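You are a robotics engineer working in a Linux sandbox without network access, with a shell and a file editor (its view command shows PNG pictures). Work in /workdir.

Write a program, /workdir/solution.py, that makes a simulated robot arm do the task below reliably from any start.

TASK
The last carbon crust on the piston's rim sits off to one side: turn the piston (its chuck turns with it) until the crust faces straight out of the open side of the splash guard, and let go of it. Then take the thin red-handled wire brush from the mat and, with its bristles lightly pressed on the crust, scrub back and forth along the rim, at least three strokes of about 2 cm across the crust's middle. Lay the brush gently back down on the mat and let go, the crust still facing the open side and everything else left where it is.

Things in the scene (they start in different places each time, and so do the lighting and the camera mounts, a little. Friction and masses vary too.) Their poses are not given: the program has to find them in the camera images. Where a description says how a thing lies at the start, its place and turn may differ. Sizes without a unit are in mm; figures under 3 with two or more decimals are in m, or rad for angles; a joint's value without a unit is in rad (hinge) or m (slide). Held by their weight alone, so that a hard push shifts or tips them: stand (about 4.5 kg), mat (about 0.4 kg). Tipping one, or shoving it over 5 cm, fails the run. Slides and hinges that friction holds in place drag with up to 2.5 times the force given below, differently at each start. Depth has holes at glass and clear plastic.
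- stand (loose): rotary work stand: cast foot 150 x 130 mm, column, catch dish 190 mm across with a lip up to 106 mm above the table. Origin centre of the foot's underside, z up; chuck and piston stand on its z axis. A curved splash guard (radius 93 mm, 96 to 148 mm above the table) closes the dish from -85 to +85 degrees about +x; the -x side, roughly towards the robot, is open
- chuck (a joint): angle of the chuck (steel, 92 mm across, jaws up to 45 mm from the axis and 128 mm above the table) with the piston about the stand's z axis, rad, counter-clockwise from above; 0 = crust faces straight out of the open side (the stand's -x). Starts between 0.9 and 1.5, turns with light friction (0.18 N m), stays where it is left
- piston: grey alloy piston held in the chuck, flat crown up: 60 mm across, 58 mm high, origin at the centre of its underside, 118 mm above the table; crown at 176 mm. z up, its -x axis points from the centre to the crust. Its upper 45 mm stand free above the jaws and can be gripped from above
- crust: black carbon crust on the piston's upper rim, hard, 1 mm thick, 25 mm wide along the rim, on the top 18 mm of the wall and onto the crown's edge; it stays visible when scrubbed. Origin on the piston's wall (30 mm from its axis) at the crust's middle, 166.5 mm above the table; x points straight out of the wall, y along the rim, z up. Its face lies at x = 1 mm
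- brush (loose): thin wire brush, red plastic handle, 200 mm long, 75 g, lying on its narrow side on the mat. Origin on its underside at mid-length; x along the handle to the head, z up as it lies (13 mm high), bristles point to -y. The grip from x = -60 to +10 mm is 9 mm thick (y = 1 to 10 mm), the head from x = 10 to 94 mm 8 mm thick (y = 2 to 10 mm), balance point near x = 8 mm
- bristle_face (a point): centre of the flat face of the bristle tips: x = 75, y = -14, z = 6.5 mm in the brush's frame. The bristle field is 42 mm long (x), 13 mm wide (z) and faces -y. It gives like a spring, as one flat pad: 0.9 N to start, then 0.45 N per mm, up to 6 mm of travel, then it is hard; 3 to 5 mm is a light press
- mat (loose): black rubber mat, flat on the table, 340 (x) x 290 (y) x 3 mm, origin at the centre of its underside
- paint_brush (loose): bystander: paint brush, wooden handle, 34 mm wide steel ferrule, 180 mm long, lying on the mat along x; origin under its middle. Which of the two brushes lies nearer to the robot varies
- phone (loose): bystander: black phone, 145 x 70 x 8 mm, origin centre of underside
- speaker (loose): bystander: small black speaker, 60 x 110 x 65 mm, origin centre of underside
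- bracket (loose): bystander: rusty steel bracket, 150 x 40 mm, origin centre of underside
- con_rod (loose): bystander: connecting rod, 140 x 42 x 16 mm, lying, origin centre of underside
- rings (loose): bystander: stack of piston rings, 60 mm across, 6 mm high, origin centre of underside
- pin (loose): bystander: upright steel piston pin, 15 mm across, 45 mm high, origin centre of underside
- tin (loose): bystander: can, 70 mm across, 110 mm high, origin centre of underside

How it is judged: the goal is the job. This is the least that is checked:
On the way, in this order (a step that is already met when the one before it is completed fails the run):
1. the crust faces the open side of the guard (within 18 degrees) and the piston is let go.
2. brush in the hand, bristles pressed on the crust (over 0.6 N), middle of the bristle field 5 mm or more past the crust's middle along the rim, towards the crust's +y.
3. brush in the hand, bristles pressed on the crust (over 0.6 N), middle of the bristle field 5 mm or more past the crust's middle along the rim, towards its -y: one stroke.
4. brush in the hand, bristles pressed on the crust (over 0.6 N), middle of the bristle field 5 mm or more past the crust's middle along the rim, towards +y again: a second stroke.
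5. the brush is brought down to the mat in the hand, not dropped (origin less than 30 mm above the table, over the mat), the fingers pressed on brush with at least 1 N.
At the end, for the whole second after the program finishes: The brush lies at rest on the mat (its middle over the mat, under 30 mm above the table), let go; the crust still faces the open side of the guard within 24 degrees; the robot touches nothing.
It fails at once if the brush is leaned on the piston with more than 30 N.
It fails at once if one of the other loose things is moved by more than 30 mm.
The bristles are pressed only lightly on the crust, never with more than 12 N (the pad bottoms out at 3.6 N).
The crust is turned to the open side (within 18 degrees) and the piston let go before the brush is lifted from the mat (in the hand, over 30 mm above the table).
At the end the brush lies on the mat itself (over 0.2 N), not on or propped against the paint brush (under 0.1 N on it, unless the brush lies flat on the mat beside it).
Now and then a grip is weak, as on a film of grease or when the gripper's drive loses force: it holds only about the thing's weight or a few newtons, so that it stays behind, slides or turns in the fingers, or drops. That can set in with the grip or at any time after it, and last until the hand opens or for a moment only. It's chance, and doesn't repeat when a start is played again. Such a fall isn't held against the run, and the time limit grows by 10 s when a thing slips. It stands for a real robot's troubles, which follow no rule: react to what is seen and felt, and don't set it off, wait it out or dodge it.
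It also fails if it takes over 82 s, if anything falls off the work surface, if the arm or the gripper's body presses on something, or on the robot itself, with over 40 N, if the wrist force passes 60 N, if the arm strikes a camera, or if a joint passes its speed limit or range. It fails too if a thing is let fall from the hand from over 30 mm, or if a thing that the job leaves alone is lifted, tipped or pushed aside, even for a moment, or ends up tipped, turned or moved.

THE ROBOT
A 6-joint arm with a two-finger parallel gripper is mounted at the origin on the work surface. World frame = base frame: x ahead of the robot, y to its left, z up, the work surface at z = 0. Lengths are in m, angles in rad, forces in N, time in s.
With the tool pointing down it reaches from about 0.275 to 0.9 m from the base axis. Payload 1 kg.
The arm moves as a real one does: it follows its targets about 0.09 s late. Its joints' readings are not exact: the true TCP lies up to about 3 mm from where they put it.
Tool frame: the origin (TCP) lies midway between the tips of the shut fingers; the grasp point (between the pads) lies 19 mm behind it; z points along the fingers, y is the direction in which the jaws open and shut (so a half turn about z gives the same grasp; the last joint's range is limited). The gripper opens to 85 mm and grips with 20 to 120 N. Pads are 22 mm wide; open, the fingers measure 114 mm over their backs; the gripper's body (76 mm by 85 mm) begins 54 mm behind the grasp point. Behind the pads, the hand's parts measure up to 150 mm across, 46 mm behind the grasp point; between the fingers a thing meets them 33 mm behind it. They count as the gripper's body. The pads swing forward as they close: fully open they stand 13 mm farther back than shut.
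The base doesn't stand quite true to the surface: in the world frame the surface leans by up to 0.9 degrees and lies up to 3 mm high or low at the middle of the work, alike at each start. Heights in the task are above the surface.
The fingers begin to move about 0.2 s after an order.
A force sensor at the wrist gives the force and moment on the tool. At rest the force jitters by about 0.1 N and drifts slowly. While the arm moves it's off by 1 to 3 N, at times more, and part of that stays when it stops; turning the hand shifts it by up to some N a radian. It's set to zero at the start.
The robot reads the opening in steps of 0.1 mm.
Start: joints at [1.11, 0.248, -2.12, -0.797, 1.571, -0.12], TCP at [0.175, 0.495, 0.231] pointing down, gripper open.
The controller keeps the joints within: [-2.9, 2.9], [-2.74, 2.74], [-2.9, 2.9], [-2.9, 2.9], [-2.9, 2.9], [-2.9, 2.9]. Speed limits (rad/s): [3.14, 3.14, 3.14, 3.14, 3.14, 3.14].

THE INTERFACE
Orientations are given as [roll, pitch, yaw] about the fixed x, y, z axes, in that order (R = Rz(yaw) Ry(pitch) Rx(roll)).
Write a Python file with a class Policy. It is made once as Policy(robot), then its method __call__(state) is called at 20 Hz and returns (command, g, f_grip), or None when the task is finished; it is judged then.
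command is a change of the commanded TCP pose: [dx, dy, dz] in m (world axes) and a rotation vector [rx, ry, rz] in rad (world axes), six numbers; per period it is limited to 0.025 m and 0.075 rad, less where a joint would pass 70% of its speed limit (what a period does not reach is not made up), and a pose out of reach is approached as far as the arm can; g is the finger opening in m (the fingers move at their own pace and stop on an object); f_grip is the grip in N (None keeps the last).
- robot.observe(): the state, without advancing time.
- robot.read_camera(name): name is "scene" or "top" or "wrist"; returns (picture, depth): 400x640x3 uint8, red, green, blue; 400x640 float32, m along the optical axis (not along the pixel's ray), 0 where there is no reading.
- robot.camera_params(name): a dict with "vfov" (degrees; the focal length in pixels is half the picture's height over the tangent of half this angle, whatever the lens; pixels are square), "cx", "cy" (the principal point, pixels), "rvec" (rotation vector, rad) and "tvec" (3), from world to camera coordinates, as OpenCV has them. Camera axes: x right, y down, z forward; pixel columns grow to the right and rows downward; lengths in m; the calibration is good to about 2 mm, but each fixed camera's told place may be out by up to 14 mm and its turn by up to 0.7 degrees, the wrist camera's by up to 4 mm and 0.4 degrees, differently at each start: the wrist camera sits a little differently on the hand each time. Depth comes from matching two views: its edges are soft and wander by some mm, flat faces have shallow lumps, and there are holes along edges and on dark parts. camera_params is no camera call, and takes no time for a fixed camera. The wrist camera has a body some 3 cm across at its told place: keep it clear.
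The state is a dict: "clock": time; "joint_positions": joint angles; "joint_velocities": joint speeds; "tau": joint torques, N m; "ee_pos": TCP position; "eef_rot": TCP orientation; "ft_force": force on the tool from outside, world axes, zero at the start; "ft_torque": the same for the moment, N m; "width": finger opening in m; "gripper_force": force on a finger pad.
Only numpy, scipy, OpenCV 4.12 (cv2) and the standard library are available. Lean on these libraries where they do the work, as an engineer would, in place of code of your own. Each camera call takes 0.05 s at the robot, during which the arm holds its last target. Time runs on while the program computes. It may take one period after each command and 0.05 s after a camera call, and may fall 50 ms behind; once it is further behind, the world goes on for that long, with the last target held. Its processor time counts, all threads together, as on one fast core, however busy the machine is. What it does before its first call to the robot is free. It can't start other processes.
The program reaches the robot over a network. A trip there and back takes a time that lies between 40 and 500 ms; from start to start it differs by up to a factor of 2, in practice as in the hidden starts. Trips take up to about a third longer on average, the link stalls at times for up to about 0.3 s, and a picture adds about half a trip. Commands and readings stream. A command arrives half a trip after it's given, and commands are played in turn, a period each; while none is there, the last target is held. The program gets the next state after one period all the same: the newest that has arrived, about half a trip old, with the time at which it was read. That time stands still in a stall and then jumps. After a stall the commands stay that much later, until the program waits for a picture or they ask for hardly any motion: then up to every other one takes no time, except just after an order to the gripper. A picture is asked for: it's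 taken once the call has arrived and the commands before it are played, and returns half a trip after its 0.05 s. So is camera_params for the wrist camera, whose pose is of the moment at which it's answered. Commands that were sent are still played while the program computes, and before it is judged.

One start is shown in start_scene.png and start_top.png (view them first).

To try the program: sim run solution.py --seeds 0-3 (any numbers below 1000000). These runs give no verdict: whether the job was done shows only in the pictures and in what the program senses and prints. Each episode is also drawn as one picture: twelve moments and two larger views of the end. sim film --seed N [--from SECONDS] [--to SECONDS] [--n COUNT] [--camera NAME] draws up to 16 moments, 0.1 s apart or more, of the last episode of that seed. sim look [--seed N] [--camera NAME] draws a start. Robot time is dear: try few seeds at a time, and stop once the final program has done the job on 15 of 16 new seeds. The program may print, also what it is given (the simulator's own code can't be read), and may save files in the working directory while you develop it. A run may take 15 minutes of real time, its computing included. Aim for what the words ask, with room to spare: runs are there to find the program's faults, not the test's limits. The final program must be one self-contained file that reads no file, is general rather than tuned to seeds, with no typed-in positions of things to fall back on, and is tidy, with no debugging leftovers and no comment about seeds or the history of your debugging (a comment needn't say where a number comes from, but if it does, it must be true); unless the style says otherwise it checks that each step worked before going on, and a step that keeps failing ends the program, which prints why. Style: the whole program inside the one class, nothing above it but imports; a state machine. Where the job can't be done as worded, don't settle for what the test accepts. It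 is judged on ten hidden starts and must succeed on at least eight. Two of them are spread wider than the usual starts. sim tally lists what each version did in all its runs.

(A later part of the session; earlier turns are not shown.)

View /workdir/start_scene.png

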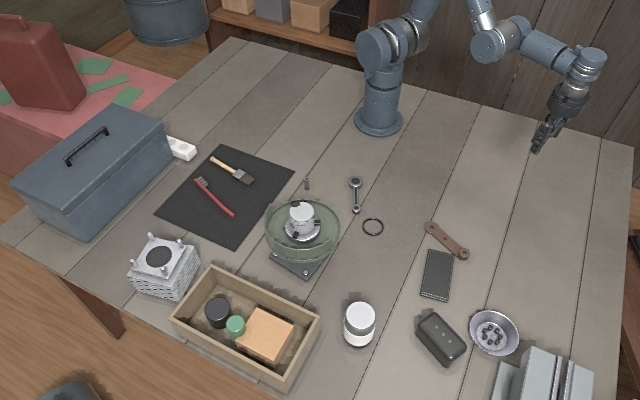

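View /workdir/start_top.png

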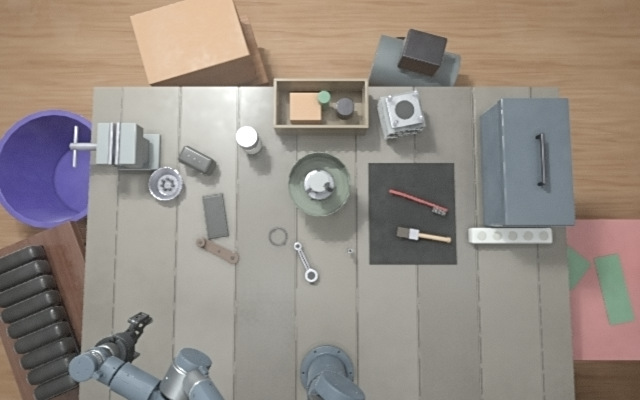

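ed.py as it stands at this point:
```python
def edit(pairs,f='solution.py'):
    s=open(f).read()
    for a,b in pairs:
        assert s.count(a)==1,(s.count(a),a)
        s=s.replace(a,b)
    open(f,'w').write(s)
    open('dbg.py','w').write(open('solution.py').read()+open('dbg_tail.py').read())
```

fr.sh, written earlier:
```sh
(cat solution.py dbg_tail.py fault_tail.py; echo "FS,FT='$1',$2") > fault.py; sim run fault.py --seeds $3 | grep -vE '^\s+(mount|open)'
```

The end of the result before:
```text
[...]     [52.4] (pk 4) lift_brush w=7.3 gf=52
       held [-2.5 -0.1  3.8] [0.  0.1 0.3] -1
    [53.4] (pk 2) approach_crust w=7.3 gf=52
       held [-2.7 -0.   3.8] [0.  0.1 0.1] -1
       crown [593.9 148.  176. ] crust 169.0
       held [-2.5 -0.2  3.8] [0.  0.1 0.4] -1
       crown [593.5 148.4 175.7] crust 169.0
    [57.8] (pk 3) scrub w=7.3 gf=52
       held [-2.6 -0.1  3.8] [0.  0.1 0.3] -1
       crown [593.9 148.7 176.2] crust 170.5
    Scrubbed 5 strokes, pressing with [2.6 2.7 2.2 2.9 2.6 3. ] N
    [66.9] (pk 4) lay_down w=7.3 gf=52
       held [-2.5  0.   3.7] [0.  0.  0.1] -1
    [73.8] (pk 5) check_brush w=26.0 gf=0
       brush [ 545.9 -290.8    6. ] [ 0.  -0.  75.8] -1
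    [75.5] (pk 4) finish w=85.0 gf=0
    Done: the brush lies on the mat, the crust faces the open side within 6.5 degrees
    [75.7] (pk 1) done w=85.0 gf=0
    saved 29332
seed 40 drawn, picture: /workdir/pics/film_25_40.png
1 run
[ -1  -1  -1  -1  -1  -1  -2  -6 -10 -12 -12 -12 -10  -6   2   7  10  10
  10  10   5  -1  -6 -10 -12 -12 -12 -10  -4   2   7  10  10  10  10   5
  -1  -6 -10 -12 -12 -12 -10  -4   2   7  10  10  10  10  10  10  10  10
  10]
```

```bash
cd /workdir; sed -n 1,345p solution.py; awk 'length>100' solution.py; wc -l solution.py; for n in $(grep -oE 'def [a-z_]+|^    [A-Z_, ]+ =' solution.py | sed 's/def //;s/[=,]/ /g'); do c=$(grep -c "\b${n#state_}\b" solution.py); [ $c -lt 2 ] && echo once $n; done
```

```bash
cd /workdir; sim run solution.py --seeds 2000-2007
```

```text
from collections import Counter
from types import SimpleNamespace

import cv2
import numpy as np
from scipy import ndimage
from scipy.optimize import least_squares
from scipy.spatial.transform import Rotation


class Policy:
    """Turns the piston's crust to the guard's open side, scrubs it and lays the brush down.

    A state machine: each state_<name> method is a generator that yields one motion command per
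    period and returns the name of the next state. A failed check raises Setback, which names the
    state to recover in; the same setback MAX_TRIES times ends the program.

    Poses are 4x4 matrices. The brush frame used here lies on the handle's centre line at
    mid-length, x to the head, z up; `side` is the sign of y that the bristles point to.
    """

    # Stand and piston (m, rad)
    CROWN_HEIGHT = 0.176
    DISH_HEIGHT = 0.100
    DISH_RADIUS = 0.095
    GUARD_HALF_ANGLE = np.radians(85)
    PISTON_RADIUS = 0.030
    CRUST_RADIUS = 0.031
    CRUST_BELOW_CROWN = 0.0095
    CRUST_TOLERANCE = np.radians(6)
    # Brush (m)
    HALF_LENGTH = 0.100
    HALF_HEIGHT = 0.0065
    FACE_X, FACE_Y = 0.075, 0.020
    GRIP_X = 0.002
    # Robot (m, rad, N)
    SHOULDER_OFFSET = 0.0635
    WRIST_RANGE = 2.78
    OPEN, AJAR = 0.085, 0.026
    PISTON_GRIP, BRUSH_GRIP = 30.0, 50.0
    TIP_CLEARANCE = 0.0025
    # Scrubbing (m, N)
    STANDOFF = 0.012
    PRESS = 0.0049      # the hand's travel past the point where contact is expected
    HALF_STROKE = 0.011
    STROKES = 5
    MIN_PRESS, PRESS_FORCE, MAX_PRESS = 1.2, 2.7, 7.0

    MAX_TRIES = 3
    UP = np.array([0.0, 0.0, 1.0])
    FLIP = np.diag([1.0, -1.0, -1.0, 1.0])

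    class Setback(Exception):
        """A step did not work. Arguments: why, and the state to recover in."""

    # ------------------------------------------------------------------ state machine

    def __init__(self, robot):
        self.robot = robot
        self.state, self.routine = "survey", None
        self.setbacks = Counter()
        self.giving_up = False
        self.obs = None
        self.target = None          # commanded hand pose, see to_coords
        self.park = None            # a hand pose that hides nothing from the fixed cameras
        self.opening, self.grip = self.OPEN, self.PISTON_GRIP
        self.mount_error = None     # wrist camera's told place minus its true one, tool axes
        self.crown = None           # centre of the piston's crown
        self.open_side = None       # heading out of the guard's open side
        self.crust = None           # heading of the crust from the piston's axis
        self.brush_guess = None
        self.brush = None           # last measurement of the lying brush
        self.rest = None            # brush pose on a free part of the mat
        self.in_hand = None         # brush pose in the tool frame, while it is held
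        self.backward = False       # held with the tail under the wrist camera
        self.side = 0               # of the held brush
        self.tippings = 0
        self.scrubbed = False

    def __call__(self, state):
        self.obs = state
        while self.state != "done":
            if self.routine is None:
                self.routine = getattr(self, "state_" + self.state)()
            try:
                self.check_hold()
                return next(self.routine), self.opening, self.grip
            except StopIteration as finished:
                self.state = finished.value
            except self.Setback as setback:
                self.state = self.recover(*setback.args)
            self.routine = None
        return None

    def recover(self, why, next_state):
        self.setbacks[why] += 1
        print(f"{self.obs['clock']:.1f} s, {self.state}: {why}")
        if self.giving_up:
            return "done"
        if self.setbacks[why] < self.MAX_TRIES:
            return next_state
        print(f"Giving up after {self.MAX_TRIES} tries: {why}")
        self.giving_up = True
        return "abort" if self.in_hand is None else "lay_down"

    def check_hold(self):
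        """Watches, every period, for the brush leaving the fingers or the grip going slack."""
        if self.in_hand is None:
            return
        if self.obs["width"] < 0.003:
            self.in_hand = None
            raise self.Setback("the brush slipped out of the fingers", "find_brush")
        slack = self.obs["gripper_force"] < 0.2 * self.BRUSH_GRIP
        if slack and self.state in ("approach_crust", "scrub"):
            raise self.Setback("the grip on the brush went slack", "lay_down")

    # ------------------------------------------------------------------ states

    def state_survey(self):
        """Finds the piston and the brush roughly, from above."""
        if self.target is None:
            self.park = self.hand_pose(self.obs["ee_pos"], self.obs["eef_rot"][2])
            self.target = self.to_coords(self.park)
        else:
            yield from self.travel(self.park)
        view = self.look("top")
        self.crown = self.spot_piston(view)
        self.brush_guess = self.spot_brush(view)
        return "inspect_stand"

    def state_inspect_stand(self):
        """Measures the piston, the guard and the crust with the wrist camera."""
        self.opening = self.OPEN
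        yaw = self.heading(self.crown)
        yield from self.travel(self.view_pose(self.crown, yaw, 0.075))
        if self.mount_error is None:
            self.mount_error = self.measure_mount(self.look("wrist"))
            self.target[:3] = self.obs["ee_pos"]    # at the start the arm sags below its target
        view = self.look("wrist")
        self.measure_piston(view, "survey")
        self.open_side = self.measure_open_side(view)
        return self.after_piston_check()

    def state_turn_piston(self):
        """Grips the piston beside the crust, turns it, lets go and checks the result."""
        hold = self.crown - 0.028 * self.UP
        above = self.crown + 0.030 * self.UP
        start, end = self.crust + np.pi, self.open_side + np.pi
        if abs(self.wrap(start - self.arm_heading(hold))) > self.WRIST_RANGE:
            start = end + np.clip(self.wrap(start - end), -2.0, 2.0)
        yield from self.move(self.hand_pose(above, start), exact=True)
        if (yield from self.move(self.hand_pose(hold, start), speed=0.08, force_limit=12)):
            raise self.Setback("the fingers met something above the piston", "inspect_stand")
        yield from self.set_fingers(0.0, self.PISTON_GRIP)
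        gripped = abs(self.obs["width"] - 2 * self.PISTON_RADIUS) < 0.005
        if gripped:
            yield from self.move(self.hand_pose(hold, end), turn_speed=1.0, force_limit=25)
        yield from self.set_fingers(self.OPEN)
        yield from self.move(self.hand_pose(above, self.target[5]))
        self.measure_piston(self.look("wrist"), "inspect_stand")
        if not gripped:
            raise self.Setback("the fingers did not close on the piston", "inspect_stand")
        if self.crust_error() > self.CRUST_TOLERANCE:
            raise self.Setback("the piston did not turn with the hand", "turn_piston")
        return self.after_piston_check()

    def after_piston_check(self):
        if self.crust_error() > self.CRUST_TOLERANCE:
            return "turn_piston"
        if self.scrubbed:
            return "finish"
        return "find_brush" if self.brush_guess is None else "inspect_brush"

    def state_find_brush(self):
        """Looks for a lost brush with all cameras, moving the arm out of the way if need be."""
        yield from self.set_fingers(self.AJAR)
        yield from self.rise()
        yield from self.settle()
        for parked in (False, True):
            if parked:
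                yield from self.travel(self.park)
            for camera in ("scene", "top", "wrist"):
                self.brush_guess = self.spot_brush(self.look(camera))
                if self.brush_guess is not None:
                    return "inspect_brush"
        raise self.Setback("the brush is nowhere to be seen", "find_brush")

    def state_inspect_brush(self):
        """Views the whole brush and, the first time, chooses where on the mat to lay it later."""
        self.opening = self.OPEN
        base = self.arm_heading(self.brush_guess)
        yaw = base + np.clip(self.wrap(self.target[5] - base), -2.2, 2.2)
        height = 0.25 if self.rest is None else 0.19
        yield from self.travel(self.view_pose(self.brush_guess, yaw, height))
        view = self.look("wrist")
        self.brush = self.measure_brush(view, self.brush_guess)
        if self.brush is None:
            raise self.Setback("the brush is not where it was seen", "find_brush")
        self.brush_guess = self.brush.pose[:3, 3]
        if self.rest is None:
            self.rest = self.choose_rest(view)
        return "grasp_brush"

    def state_grasp_brush(self):
        """Measures the brush from close by and grips it next to its balance point.

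        Where the hand cannot take it head forward, it takes it backward, to lay it out anew.
        """
        self.opening = self.AJAR
        ways = [self.brush.pose @ self.frame(turn=turn * self.UP) for turn in (0, np.pi)]
        plans = [self.choose_grasp(way) for way in ways]
        self.backward = bool(plans[1].cost + 0.06 < plans[0].cost)
        pose, plan = ways[self.backward], plans[self.backward]
        if plan.overlap > 0.008:
            raise self.Setback("the stand bars the hand's way to the brush", "inspect_brush")
        yield from self.travel(plan.pose @ self.frame([0, 0, -0.045]))
        view = self.look("wrist")
        close = self.measure_brush(view, pose[:3, 3], ahead=pose[:3, 0])
        if close is None or np.linalg.norm(close.pose[:3, 3] - pose[:3, 3]) > 0.03:
            raise self.Setback("the two views of the brush disagree", "inspect_brush")
        grasp = self.choose_grasp(close.pose, view).pose
        if (yield from self.move(grasp @ self.frame([0, 0, -0.003]), speed=0.06, force_limit=8)):
            raise self.Setback("the fingers met something above the brush", "inspect_brush")
        self.target[:3] = self.obs["ee_pos"]        # the last step takes out the tracking error
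        yield from self.move(grasp, speed=0.015, force_limit=5)
        yield from self.set_fingers(0.0, self.BRUSH_GRIP)
        if not 0.004 < self.obs["width"] < 0.016:
            raise self.Setback("the fingers did not close on the brush", "find_brush")
        if not self.grip_is_firm():
            yield from self.release()
            raise self.Setback("the grip on the brush is weak", "grasp_brush")
        self.in_hand = np.linalg.inv(self.tool()) @ close.pose
        return "lift_brush"

    def state_lift_brush(self):
        """Lifts the brush a little and checks that it came along, firmly held."""
        grasp, gripped_as = self.from_coords(self.target), self.in_hand
        yield from self.move(grasp @ self.frame([0, 0, -0.018]), speed=0.06)
        self.measure_in_hand(self.look("wrist"))
        sunk = self.in_hand[2, 3] - gripped_as[2, 3]
        if sunk > 0.004 or not self.grip_is_firm():
            yield from self.move(grasp @ self.frame([0, 0, -0.001]), speed=0.03, force_limit=6)
            yield from self.release()
            raise self.Setback("the brush is not held firmly", "grasp_brush")
        return "approach_crust" if self.well_seated() and not self.scrubbed else "lay_down"

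    def state_approach_crust(self):
        """Carries the bristles to just before the crust and measures both in one picture."""
        yield from self.travel(self.frame(0.04 * self.UP) @ self.scrub_pose(-self.STANDOFF))
        self.measure_brush_and_piston()
        if (yield from self.move(self.scrub_pose(-self.STANDOFF), speed=0.1, force_limit=7)):
            raise self.Setback("the brush met something beside the piston", "approach_crust")
        self.measure_brush_and_piston()
        return "scrub"

    def state_scrub(self):
        """Presses the bristles lightly on the crust and strokes to and fro along the rim."""
        gripped_as = self.in_hand
        yield from self.move(self.scrub_pose(-0.004), speed=0.03, exact=True)
        free = yield from self.read_force()
        outward = self.direction(self.crust)
        press = self.PRESS
        for _ in range(2):
            yield from self.press_to(self.scrub_pose(press), 0.012, free)
            yield from self.settle()
            force = ((yield from self.read_force()) - free) @ outward
            if abs(force - self.PRESS_FORCE) < 0.7:
                break
            press += 0.0007 * np.sign(self.PRESS_FORCE - force)
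        forces = []
        for stroke in range(self.STROKES + 1):
            along = self.HALF_STROKE * (-1) ** stroke
            yield from self.press_to(self.scrub_pose(press, along), 0.05, free)
            forces.append((yield from self.read_force()) @ outward)
        yield from self.move(self.scrub_pose(-self.STANDOFF, along), speed=0.05)
        free = (free + (yield from self.read_force())) / 2
        forces = np.array(forces) - free @ outward
        self.measure_brush_and_piston()
        if self.slip_since(gripped_as) > 0.003:
            raise self.Setback("the brush shifted in the fingers while scrubbing", "scrub")
        if np.sum(forces < self.MIN_PRESS) > 1:
            raise self.Setback("the bristles did not stay pressed on the crust", "scrub")
        print(f"Scrubbed {self.STROKES} strokes, pressing with {np.round(forces, 1)} N")
        self.scrubbed = True
        return "lay_down"

    def state_lay_down(self):
        """Lowers the brush on the free part of the mat until it is felt to touch, and lets go."""
        yield from self.travel(self.frame(0.11 * self.UP) @ self.laying_pose())
        seen = self.measure_in_hand(self.look("wrist"))
        laid, droop = self.laying_pose(), self.excess_droop()
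        crosswise = self.obs["width"] > 0.0102      # then the bristles may point down
        gap, creep = (0.016, 0.008) if crosswise else (0.002, 0.003)
        # A brush that hangs steeply is set on its low end and swung down about that end.
        low_end = np.sign(droop) * self.direction(self.heading(laid[:, 0]))
        for angle in np.arange(0, abs(droop) + 0.24, 0.25)[::-1]:
            arc = self.HALF_LENGTH * ((1 - np.cos(angle)) * low_end + np.sin(angle) * self.UP)
            if (yield from self.move(self.frame(arc + gap * self.UP) @ laid,
                                     speed=0.14 if seen and not droop else 0.05, force_limit=12)):
                break
        else:
            yield from self.move(self.frame(-0.004 * self.UP) @ laid, speed=creep, force_limit=1.5)
        yield from self.release()
        return "abort" if self.giving_up else "check_brush"

    def state_check_brush(self):
        """Backs off and checks that the brush stayed lying flat on the mat."""
        yaw = self.target[5]
        yield from self.move(self.hand_pose(self.target[:3] + 0.03 * self.UP, yaw), settle=False)
        self.opening = self.OPEN
        yield from self.move(self.view_pose(self.rest[:3, 3], yaw, 0.14))
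        view = self.look("wrist")
        lying = self.measure_brush(view, self.rest[:3, 3])
        if lying is None:
            raise self.Setback("the brush is not where it was laid", "find_brush")
        self.brush_guess = lying.pose[:3, 3]
        offset = np.linalg.inv(self.rest) @ lying.pose
        if abs(offset[2, 3]) > (0.005 if lying.side else 0.012) or np.linalg.norm(offset[:2, 3]) > 0.04:
            raise self.Setback("the brush does not lie flat on the mat", "inspect_brush")
        if not self.scrubbed:
            self.brush = lying
            return "grasp_brush" if lying.side else "tip_brush"
        return "inspect_stand" if self.crust_error() > 2 * self.CRUST_TOLERANCE else "finish"

    def state_tip_brush(self):
        """Pushes a brush that a fall has left on its back or its bristles over on its side."""
        self.tippings += 1
        if self.tippings > self.MAX_TRIES:
            print("Giving up: the brush does not tip over on its side")
            return "abort"
        self.opening = 0.0
        head = self.to_world(self.brush.pose, np.array([self.FACE_X, 0, 0]))
        head[2] = self.rest[2, 3] + self.HALF_HEIGHT + 0.005
        yaw = self.heading(self.brush.pose[:, 0])
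        over = self.hand_pose(head, yaw + np.pi * (np.cos(yaw - self.target[5]) < 0))
        yield from self.move(over @ self.frame([0, -0.025, -0.025]), settle=False)
        yield from self.move(over @ self.frame([0, -0.025, 0]), speed=0.1)
        yield from self.move(over @ self.frame([0, 0.010, 0]), speed=0.05, force_limit=10)
        return "check_brush"

    def state_finish(self):
        yield from self.settle()
        print(f"Done: the brush lies on the mat, the crust faces the open side within "
              f"{np.degrees(self.crust_error()):.1f} degrees")
        return "done"
        if abs(offset[2, 3]) > (0.005 if lying.side else 0.012) or np.linalg.norm(offset[:2, 3]) > 0.04:
855 solution.py
once __init__
once __call__
once state_lift_brush
once state_tip_brush
```

```text
seed 2000: ran (48.92 s, 0.45 s of it while the program computed)
  peaks (forces smoothed over 0.04 s; joint_speed as a share of its limit): {'wrist_N': 18.34, 'joint_speed': 0.43}
  printed:
    19.1 s, lift_brush: the brush slipped out of the fingers
    Scrubbed 5 strokes, pressing with [2.5 2.4 3.  2.8 2.3 2.7] N
    Done: the brush lies on the mat, the crust faces the open side within 3.5 degrees
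seed 2001: ran (52.72 s, 0.48 s of it while the program computed)
  peaks (forces smoothed over 0.04 s; joint_speed as a share of its limit): {'wrist_N': 15.27, 'joint_speed': 0.43}
  printed:
    23.4 s, lift_brush: the brush is not held firmly
    Scrubbed 5 strokes, pressing with [2.4 2.4 2.5 2.1 2.3 1.9] N
    Done: the brush lies on the mat, the crust faces the open side within 2.5 degrees
seed 2002: ran (43.04 s, 0.51 s of it while the program computed)
  peaks (forces smoothed over 0.04 s; joint_speed as a share of its limit): {'wrist_N': 10.49, 'joint_speed': 0.46}
  printed:
    Scrubbed 5 strokes, pressing with [2.3 2.7 2.3 2.4 1.8 2.7] N
    Done: the brush lies on the mat, the crust faces the open side within 2.0 degrees
seed 2003: ran (58.33 s, 0.47 s of it while the program computed)
  peaks (forces smoothed over 0.04 s; joint_speed as a share of its limit): {'wrist_N': 17.82, 'joint_speed': 0.44}
  printed:
    Scrubbed 5 strokes, pressing with [2.7 2.1 2.4 1.9 2.9 1.9] N
    Done: the brush lies on the mat, the crust faces the open side within 2.0 degrees
seed 2004: ran (43.52 s, 0.42 s of it while the program computed)
  peaks (forces smoothed over 0.04 s; joint_speed as a share of its limit): {'wrist_N': 13.66, 'joint_speed': 0.42}
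  printed:
    Scrubbed 5 strokes, pressing with [2.  2.4 2.4 2.1 2.3 2.1] N
    Done: the brush lies on the mat, the crust faces the open side within 2.0 degrees
seed 2005: ran (58.65 s, 0.51 s of it while the program computed)
  peaks (forces smoothed over 0.04 s; joint_speed as a share of its limit): {'wrist_N': 19.44, 'joint_speed': 0.43}
  printed:
    Scrubbed 5 strokes, pressing with [2.6 2.6 2.7 2.4 2.6 2.5] N
    Done: the brush lies on the mat, the crust faces the open side within 3.0 degrees
seed 2006: ran (42.09 s, 0.44 s of it while the program computed)
  peaks (forces smoothed over 0.04 s; joint_speed as a share of its limit): {'wrist_N': 10.71, 'joint_speed': 0.42}
  printed:
    Scrubbed 5 strokes, pressing with [2.7 2.6 2.3 2.5 2.3 2.6] N
    Done: the brush lies on the mat, the crust faces the open side within 2.5 degrees
seed 2007: ran (42.81 s, 0.42 s of it while the program computed)
  peaks (forces smoothed over 0.04 s; joint_speed as a share of its limit): {'wrist_N': 16.8, 'joint_speed': 0.44}
  printed:
    Scrubbed 5 strokes, pressing with [2.4 2.5 2.6 2.  2.5 2.5] N
    Done: the brush lies on the mat, the crust faces the open side within 2.0 degrees
seed 2000 drawn, picture: /workdir/pics/film_33_2000.png
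seed 2001 drawn, picture: /workdir/pics/film_33_2001.png
seed 2002 drawn, picture: /workdir/pics/film_33_2002.png
seed 2003 drawn, picture: /workdir/pics/film_33_2003.png
seed 2004 drawn, picture: /workdir/pics/film_33_2004.png
seed 2005 drawn, picture: /workdir/pics/film_33_2005.png
seed 2006 drawn, picture: /workdir/pics/film_33_2006.png
seed 2007 drawn, picture: /workdir/pics/film_33_2007.png
8 run
```

```bash
cd /workdir; cat > e6.py <<'E'
from ed import edit
edit([
('''            yield from self.move(grasp @ self.frame([0, 0, -0.001]), speed=0.03, force_limit=6)
''','''            set_down = grasp @ self.frame([0, 0, -0.001 - max(sunk, 0)])
            yield from self.move(set_down, speed=0.03, force_limit=6)
'''),
('''        if abs(offset[2, 3]) > (0.005 if lying.side else 0.012) or np.linalg.norm(offset[:2, 3]) > 0.04:
''','''        propped = abs(offset[2, 3]) > (0.005 if lying.side else 0.012)
        if propped or np.linalg.norm(offset[:2, 3]) > 0.04:
'''),
])
E
python3 e6.py; sim run solution.py --seeds 3000-3015 | tee o.txt | grep -v -e drawn -e printed; python3 -c "
import cv2,numpy as np
fs=[l.split()[-1] for l in open('o.txt') if 'drawn' in l]
o=[]
for f in fs:
    i=cv2.imread(f); o.append(np.hstack([i[:225,:300],i[450:675,900:],cv2.resize(i[675:,:600],(300,225))]))
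cv2.imwrite('m.png',np.vstack([np.hstack(o[k:k+2]) for k in range(0,len(o),2)]))"
```

View /workdir/m.png

```text
seed 3000: ran (41.24 s, 0.47 s of it while the program computed)
  peaks (forces smoothed over 0.04 s; joint_speed as a share of its limit): {'wrist_N': 10.46, 'joint_speed': 0.45}
    Scrubbed 5 strokes, pressing with [2.8 2.8 2.6 2.8 2.3 3. ] N
    Done: the brush lies on the mat, the crust faces the open side within 2.5 degrees
seed 3001: ran (40.78 s, 0.42 s of it while the program computed)
  peaks (forces smoothed over 0.04 s; joint_speed as a share of its limit): {'wrist_N': 19.03, 'joint_speed': 0.42}
    Scrubbed 5 strokes, pressing with [2.1 2.1 2.5 1.9 2.3 2. ] N
    Done: the brush lies on the mat, the crust faces the open side within 2.5 degrees
seed 3002: ran (41.08 s, 0.42 s of it while the program computed)
  peaks (forces smoothed over 0.04 s; joint_speed as a share of its limit): {'wrist_N': 9.97, 'joint_speed': 0.44}
    Scrubbed 5 strokes, pressing with [2.7 2.3 2.5 2.5 2.1 2.4] N
    Done: the brush lies on the mat, the crust faces the open side within 1.0 degrees
seed 3003: ran (43.41 s, 0.41 s of it while the program computed)
  peaks (forces smoothed over 0.04 s; joint_speed as a share of its limit): {'wrist_N': 11.43, 'joint_speed': 0.44}
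    Scrubbed 5 strokes, pressing with [2.3 2.4 1.9 2.8 2.2 2.6] N
    Done: the brush lies on the mat, the crust faces the open side within 2.5 degrees
seed 3004: ran (42.87 s, 0.38 s of it while the program computed)
  peaks (forces smoothed over 0.04 s; joint_speed as a share of its limit): {'wrist_N': 12.75, 'joint_speed': 0.43}
    Scrubbed 5 strokes, pressing with [2.4 2.4 2.5 2.3 2.4 2.6] N
    Done: the brush lies on the mat, the crust faces the open side within 3.5 degrees
seed 3005: ran (55.58 s, 0.48 s of it while the program computed)
  peaks (forces smoothed over 0.04 s; joint_speed as a share of its limit): {'wrist_N': 17.95, 'joint_speed': 0.43}
    Scrubbed 5 strokes, pressing with [2.1 2.3 2.7 2.3 2.6 1.9] N
    Done: the brush lies on the mat, the crust faces the open side within 2.0 degrees
seed 3006: ran (41.93 s, 0.42 s of it while the program computed)
  peaks (forces smoothed over 0.04 s; joint_speed as a share of its limit): {'wrist_N': 11.68, 'joint_speed': 0.54}
    Scrubbed 5 strokes, pressing with [2.5 2.2 2.5 2.5 2.3 2.6] N
    Done: the brush lies on the mat, the crust faces the open side within 2.0 degrees
seed 3007: ran (42.69 s, 0.42 s of it while the program computed)
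  peaks (forces smoothed over 0.04 s; joint_speed as a share of its limit): {'wrist_N': 16.11, 'joint_speed': 0.43}
    Scrubbed 5 strokes, pressing with [2.8 2.6 2.7 2.5 2.8 2.5] N
    Done: the brush lies on the mat, the crust faces the open side within 2.5 degrees
seed 3008: ran (44.93 s, 0.41 s of it while the program computed)
  peaks (forces smoothed over 0.04 s; joint_speed as a share of its limit): {'wrist_N': 18.72, 'joint_speed': 0.43}
    Scrubbed 5 strokes, pressing with [2.8 2.1 2.4 2.1 2.5 1.8] N
    Done: the brush lies on the mat, the crust faces the open side within 3.5 degrees
seed 3009: ran (42.02 s, 0.4 s of it while the program computed)
  peaks (forces smoothed over 0.04 s; joint_speed as a share of its limit): {'wrist_N': 13.57, 'joint_speed': 0.43}
    Scrubbed 5 strokes, pressing with [2.6 2.7 2.3 2.3 2.1 2.4] N
    Done: the brush lies on the mat, the crust faces the open side within 2.5 degrees
seed 3010: ran (39.79 s, 0.41 s of it while the program computed)
  peaks (forces smoothed over 0.04 s; joint_speed as a share of its limit): {'wrist_N': 12.12, 'joint_speed': 0.42}
    Scrubbed 5 strokes, pressing with [2.4 2.6 2.3 2.8 2.1 2.6] N
    Done: the brush lies on the mat, the crust faces the open side within 2.0 degrees
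seed 3011: ran (53.97 s, 0.55 s of it while the program computed)
  peaks (forces smoothed over 0.04 s; joint_speed as a share of its limit): {'wrist_N': 13.17, 'joint_speed': 0.42}
    20.1 s, approach_crust: the grip on the brush went slack
    Scrubbed 5 strokes, pressing with [2.9 2.6 2.7 2.9 2.5 2.6] N
    Done: the brush lies on the mat, the crust faces the open side within 2.5 degrees
seed 3012: ran (42.09 s, 0.41 s of it while the program computed)
  peaks (forces smoothed over 0.04 s; joint_speed as a share of its limit): {'wrist_N': 12.73, 'joint_speed': 0.42}
    Scrubbed 5 strokes, pressing with [2.5 2.3 2.5 2.4 2.6 2.4] N
    Done: the brush lies on the mat, the crust faces the open side within 2.0 degrees
seed 3013: ran (42.62 s, 0.4 s of it while the program computed)
  peaks (forces smoothed over 0.04 s; joint_speed as a share of its limit): {'wrist_N': 12.99, 'joint_speed': 0.43}
    Scrubbed 5 strokes, pressing with [2.7 2.4 2.6 2.5 2.6 2.9] N
    Done: the brush lies on the mat, the crust faces the open side within 2.5 degrees
seed 3014: ran (46.82 s, 0.43 s of it while the program computed)
  peaks (forces smoothed over 0.04 s; joint_speed as a share of its limit): {'wrist_N': 16.19, 'joint_speed': 0.44}
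    Scrubbed 5 strokes, pressing with [2.4 1.8 2.  2.  2.  2. ] N
    Done: the brush lies on the mat, the crust faces the open side within 3.5 degrees
seed 3015: ran (56.58 s, 0.46 s of it while the program computed)
  peaks (forces smoothed over 0.04 s; joint_speed as a share of its limit): {'wrist_N': 10.53, 'joint_speed': 0.43}
    Scrubbed 5 strokes, pressing with [2.6 3.1 2.4 2.9 2.5 2.8] N
    Done: the brush lies on the mat, the crust faces the open side within 3.5 degrees
16 run
```

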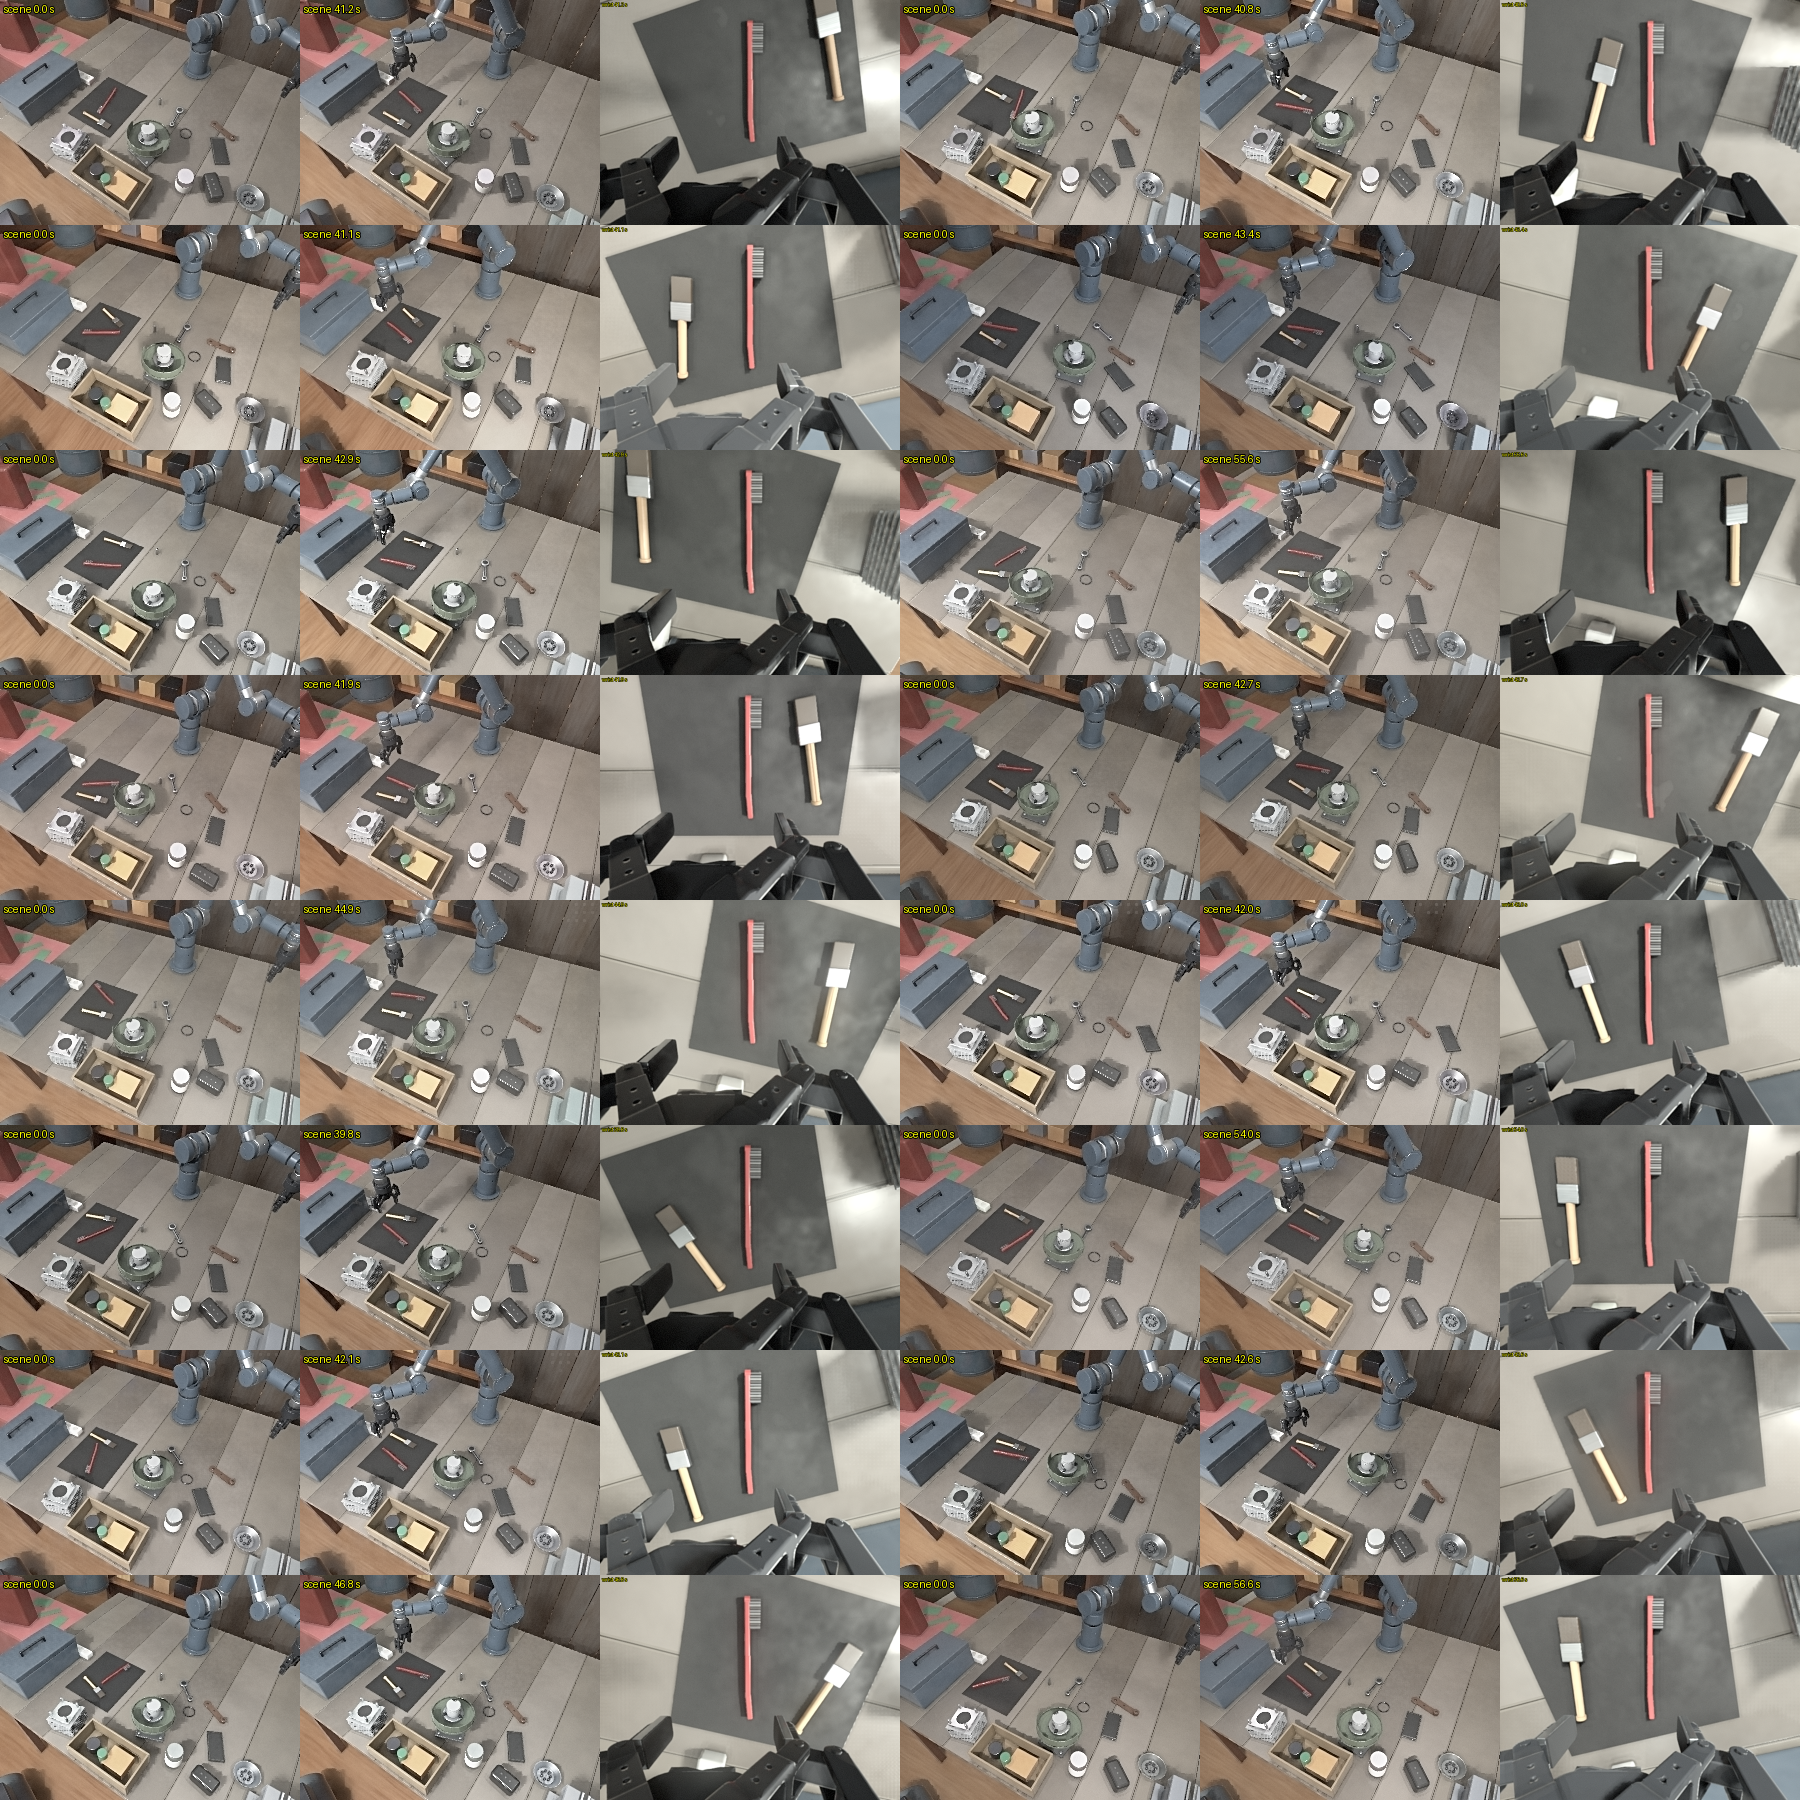

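```bash
cd /workdir; f=$(sim film --seed 3001 --from 15 --to 31 --n 16 --camera wrist | awk '{print $NF}' | tail -1); cp $f m.png; sim tally; mkdir -p dev; mv probe*.py e[1-6].py ed.py an.py ov.py off.py load.py show.py util.py dbg*.py fault*.py f2_tail.py fr.sh l.txt o.txt m2.png dev/; rm -rf data __pycache__; ls
```

View /workdir/m.png

```text
versions 1-1: 1 runs
version 2, probe1.py: 3 runs, on seeds 0-2; peak wrist force 4 N, highest fall 0 mm, largest shift of a thing to be left alone 0 mm
version 3, dbg.py: 2 runs, on seeds 0-1; peak wrist force 14 N, highest fall 0 mm, largest shift of a thing to be left alone 0 mm
version 4, dbg.py: 4 runs, on seeds 10,12,14,37; peak wrist force 24 N, highest fall 0 mm, largest shift of a thing to be left alone 0 mm
version 5, dbg.py: 8 runs, on seeds 100-107; peak wrist force 20 N, highest fall 0 mm, largest shift of a thing to be left alone 0 mm
version 6, fault.py: 1 runs, on seeds 100; peak wrist force 12 N, highest fall 20 mm, largest shift of a thing to be left alone 0 mm
version 7, fault.py: 1 runs, on seeds 101; peak wrist force 34 N, highest fall 138 mm, largest shift of a thing to be left alone 0 mm
version 8, fault.py: 2 runs, on seeds 101-102; peak wrist force 14 N, highest fall 138 mm, largest shift of a thing to be left alone 8 mm
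version 9, fault.py: 1 runs, on seeds 103; peak wrist force 14 N, highest fall 153 mm, largest shift of a thing to be left alone 0 mm
version 10, fault.py: 1 runs, on seeds 101; peak wrist force 13 N, highest fall 167 mm, largest shift of a thing to be left alone 4 mm
version 11, fault.py: 1 runs, on seeds 40; peak wrist force 15 N, highest fall 0 mm, largest shift of a thing to be left alone 0 mm
version 12, solution.py: 8 runs, on seeds 2000-2007; peak wrist force 19 N, highest fall 0 mm, largest shift of a thing to be left alone 0 mm
version 13, solution.py as it stands: 16 runs, on seeds 3000-3015; peak wrist force 19 N, highest fall 0 mm, largest shift of a thing to be left alone 0 mm
dev
m.png
pics
solution.py
start_scene.png
start_top.png
```

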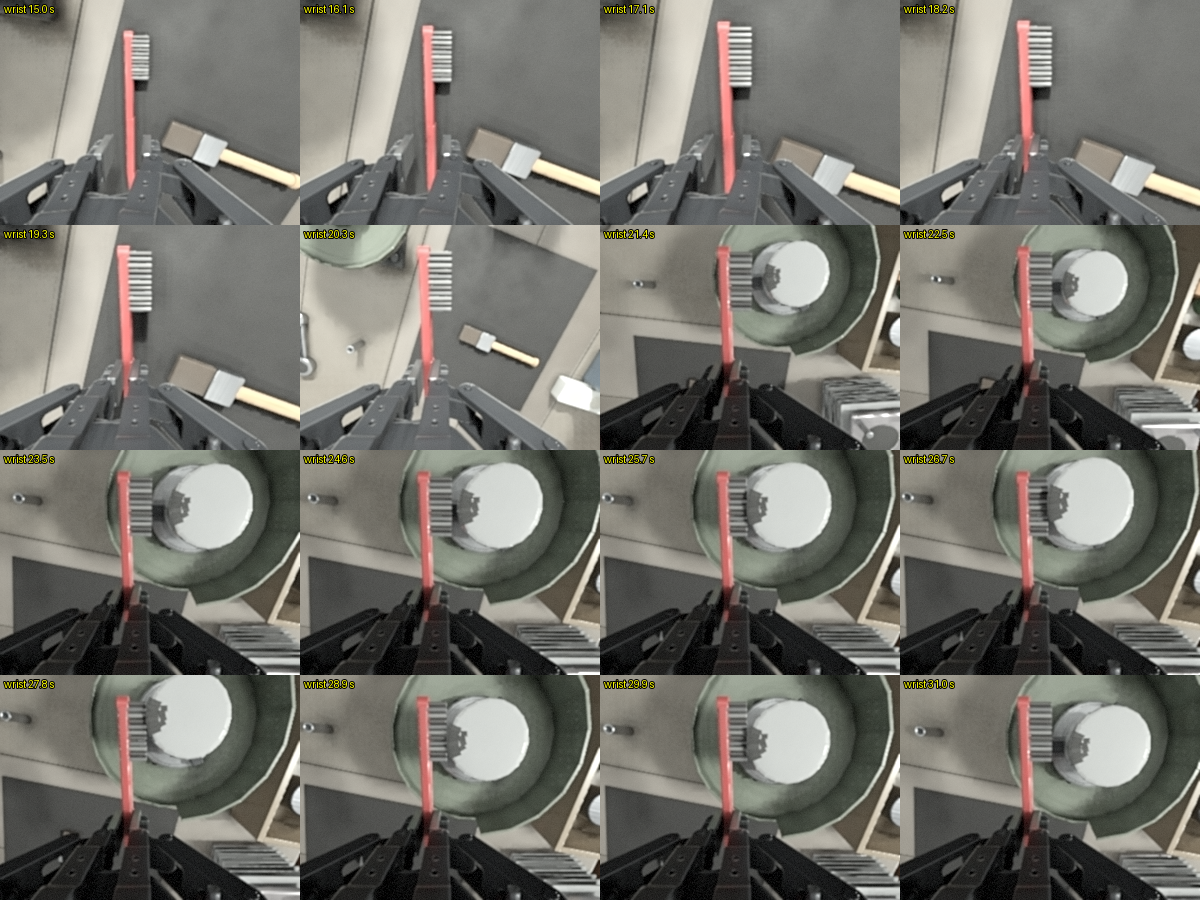

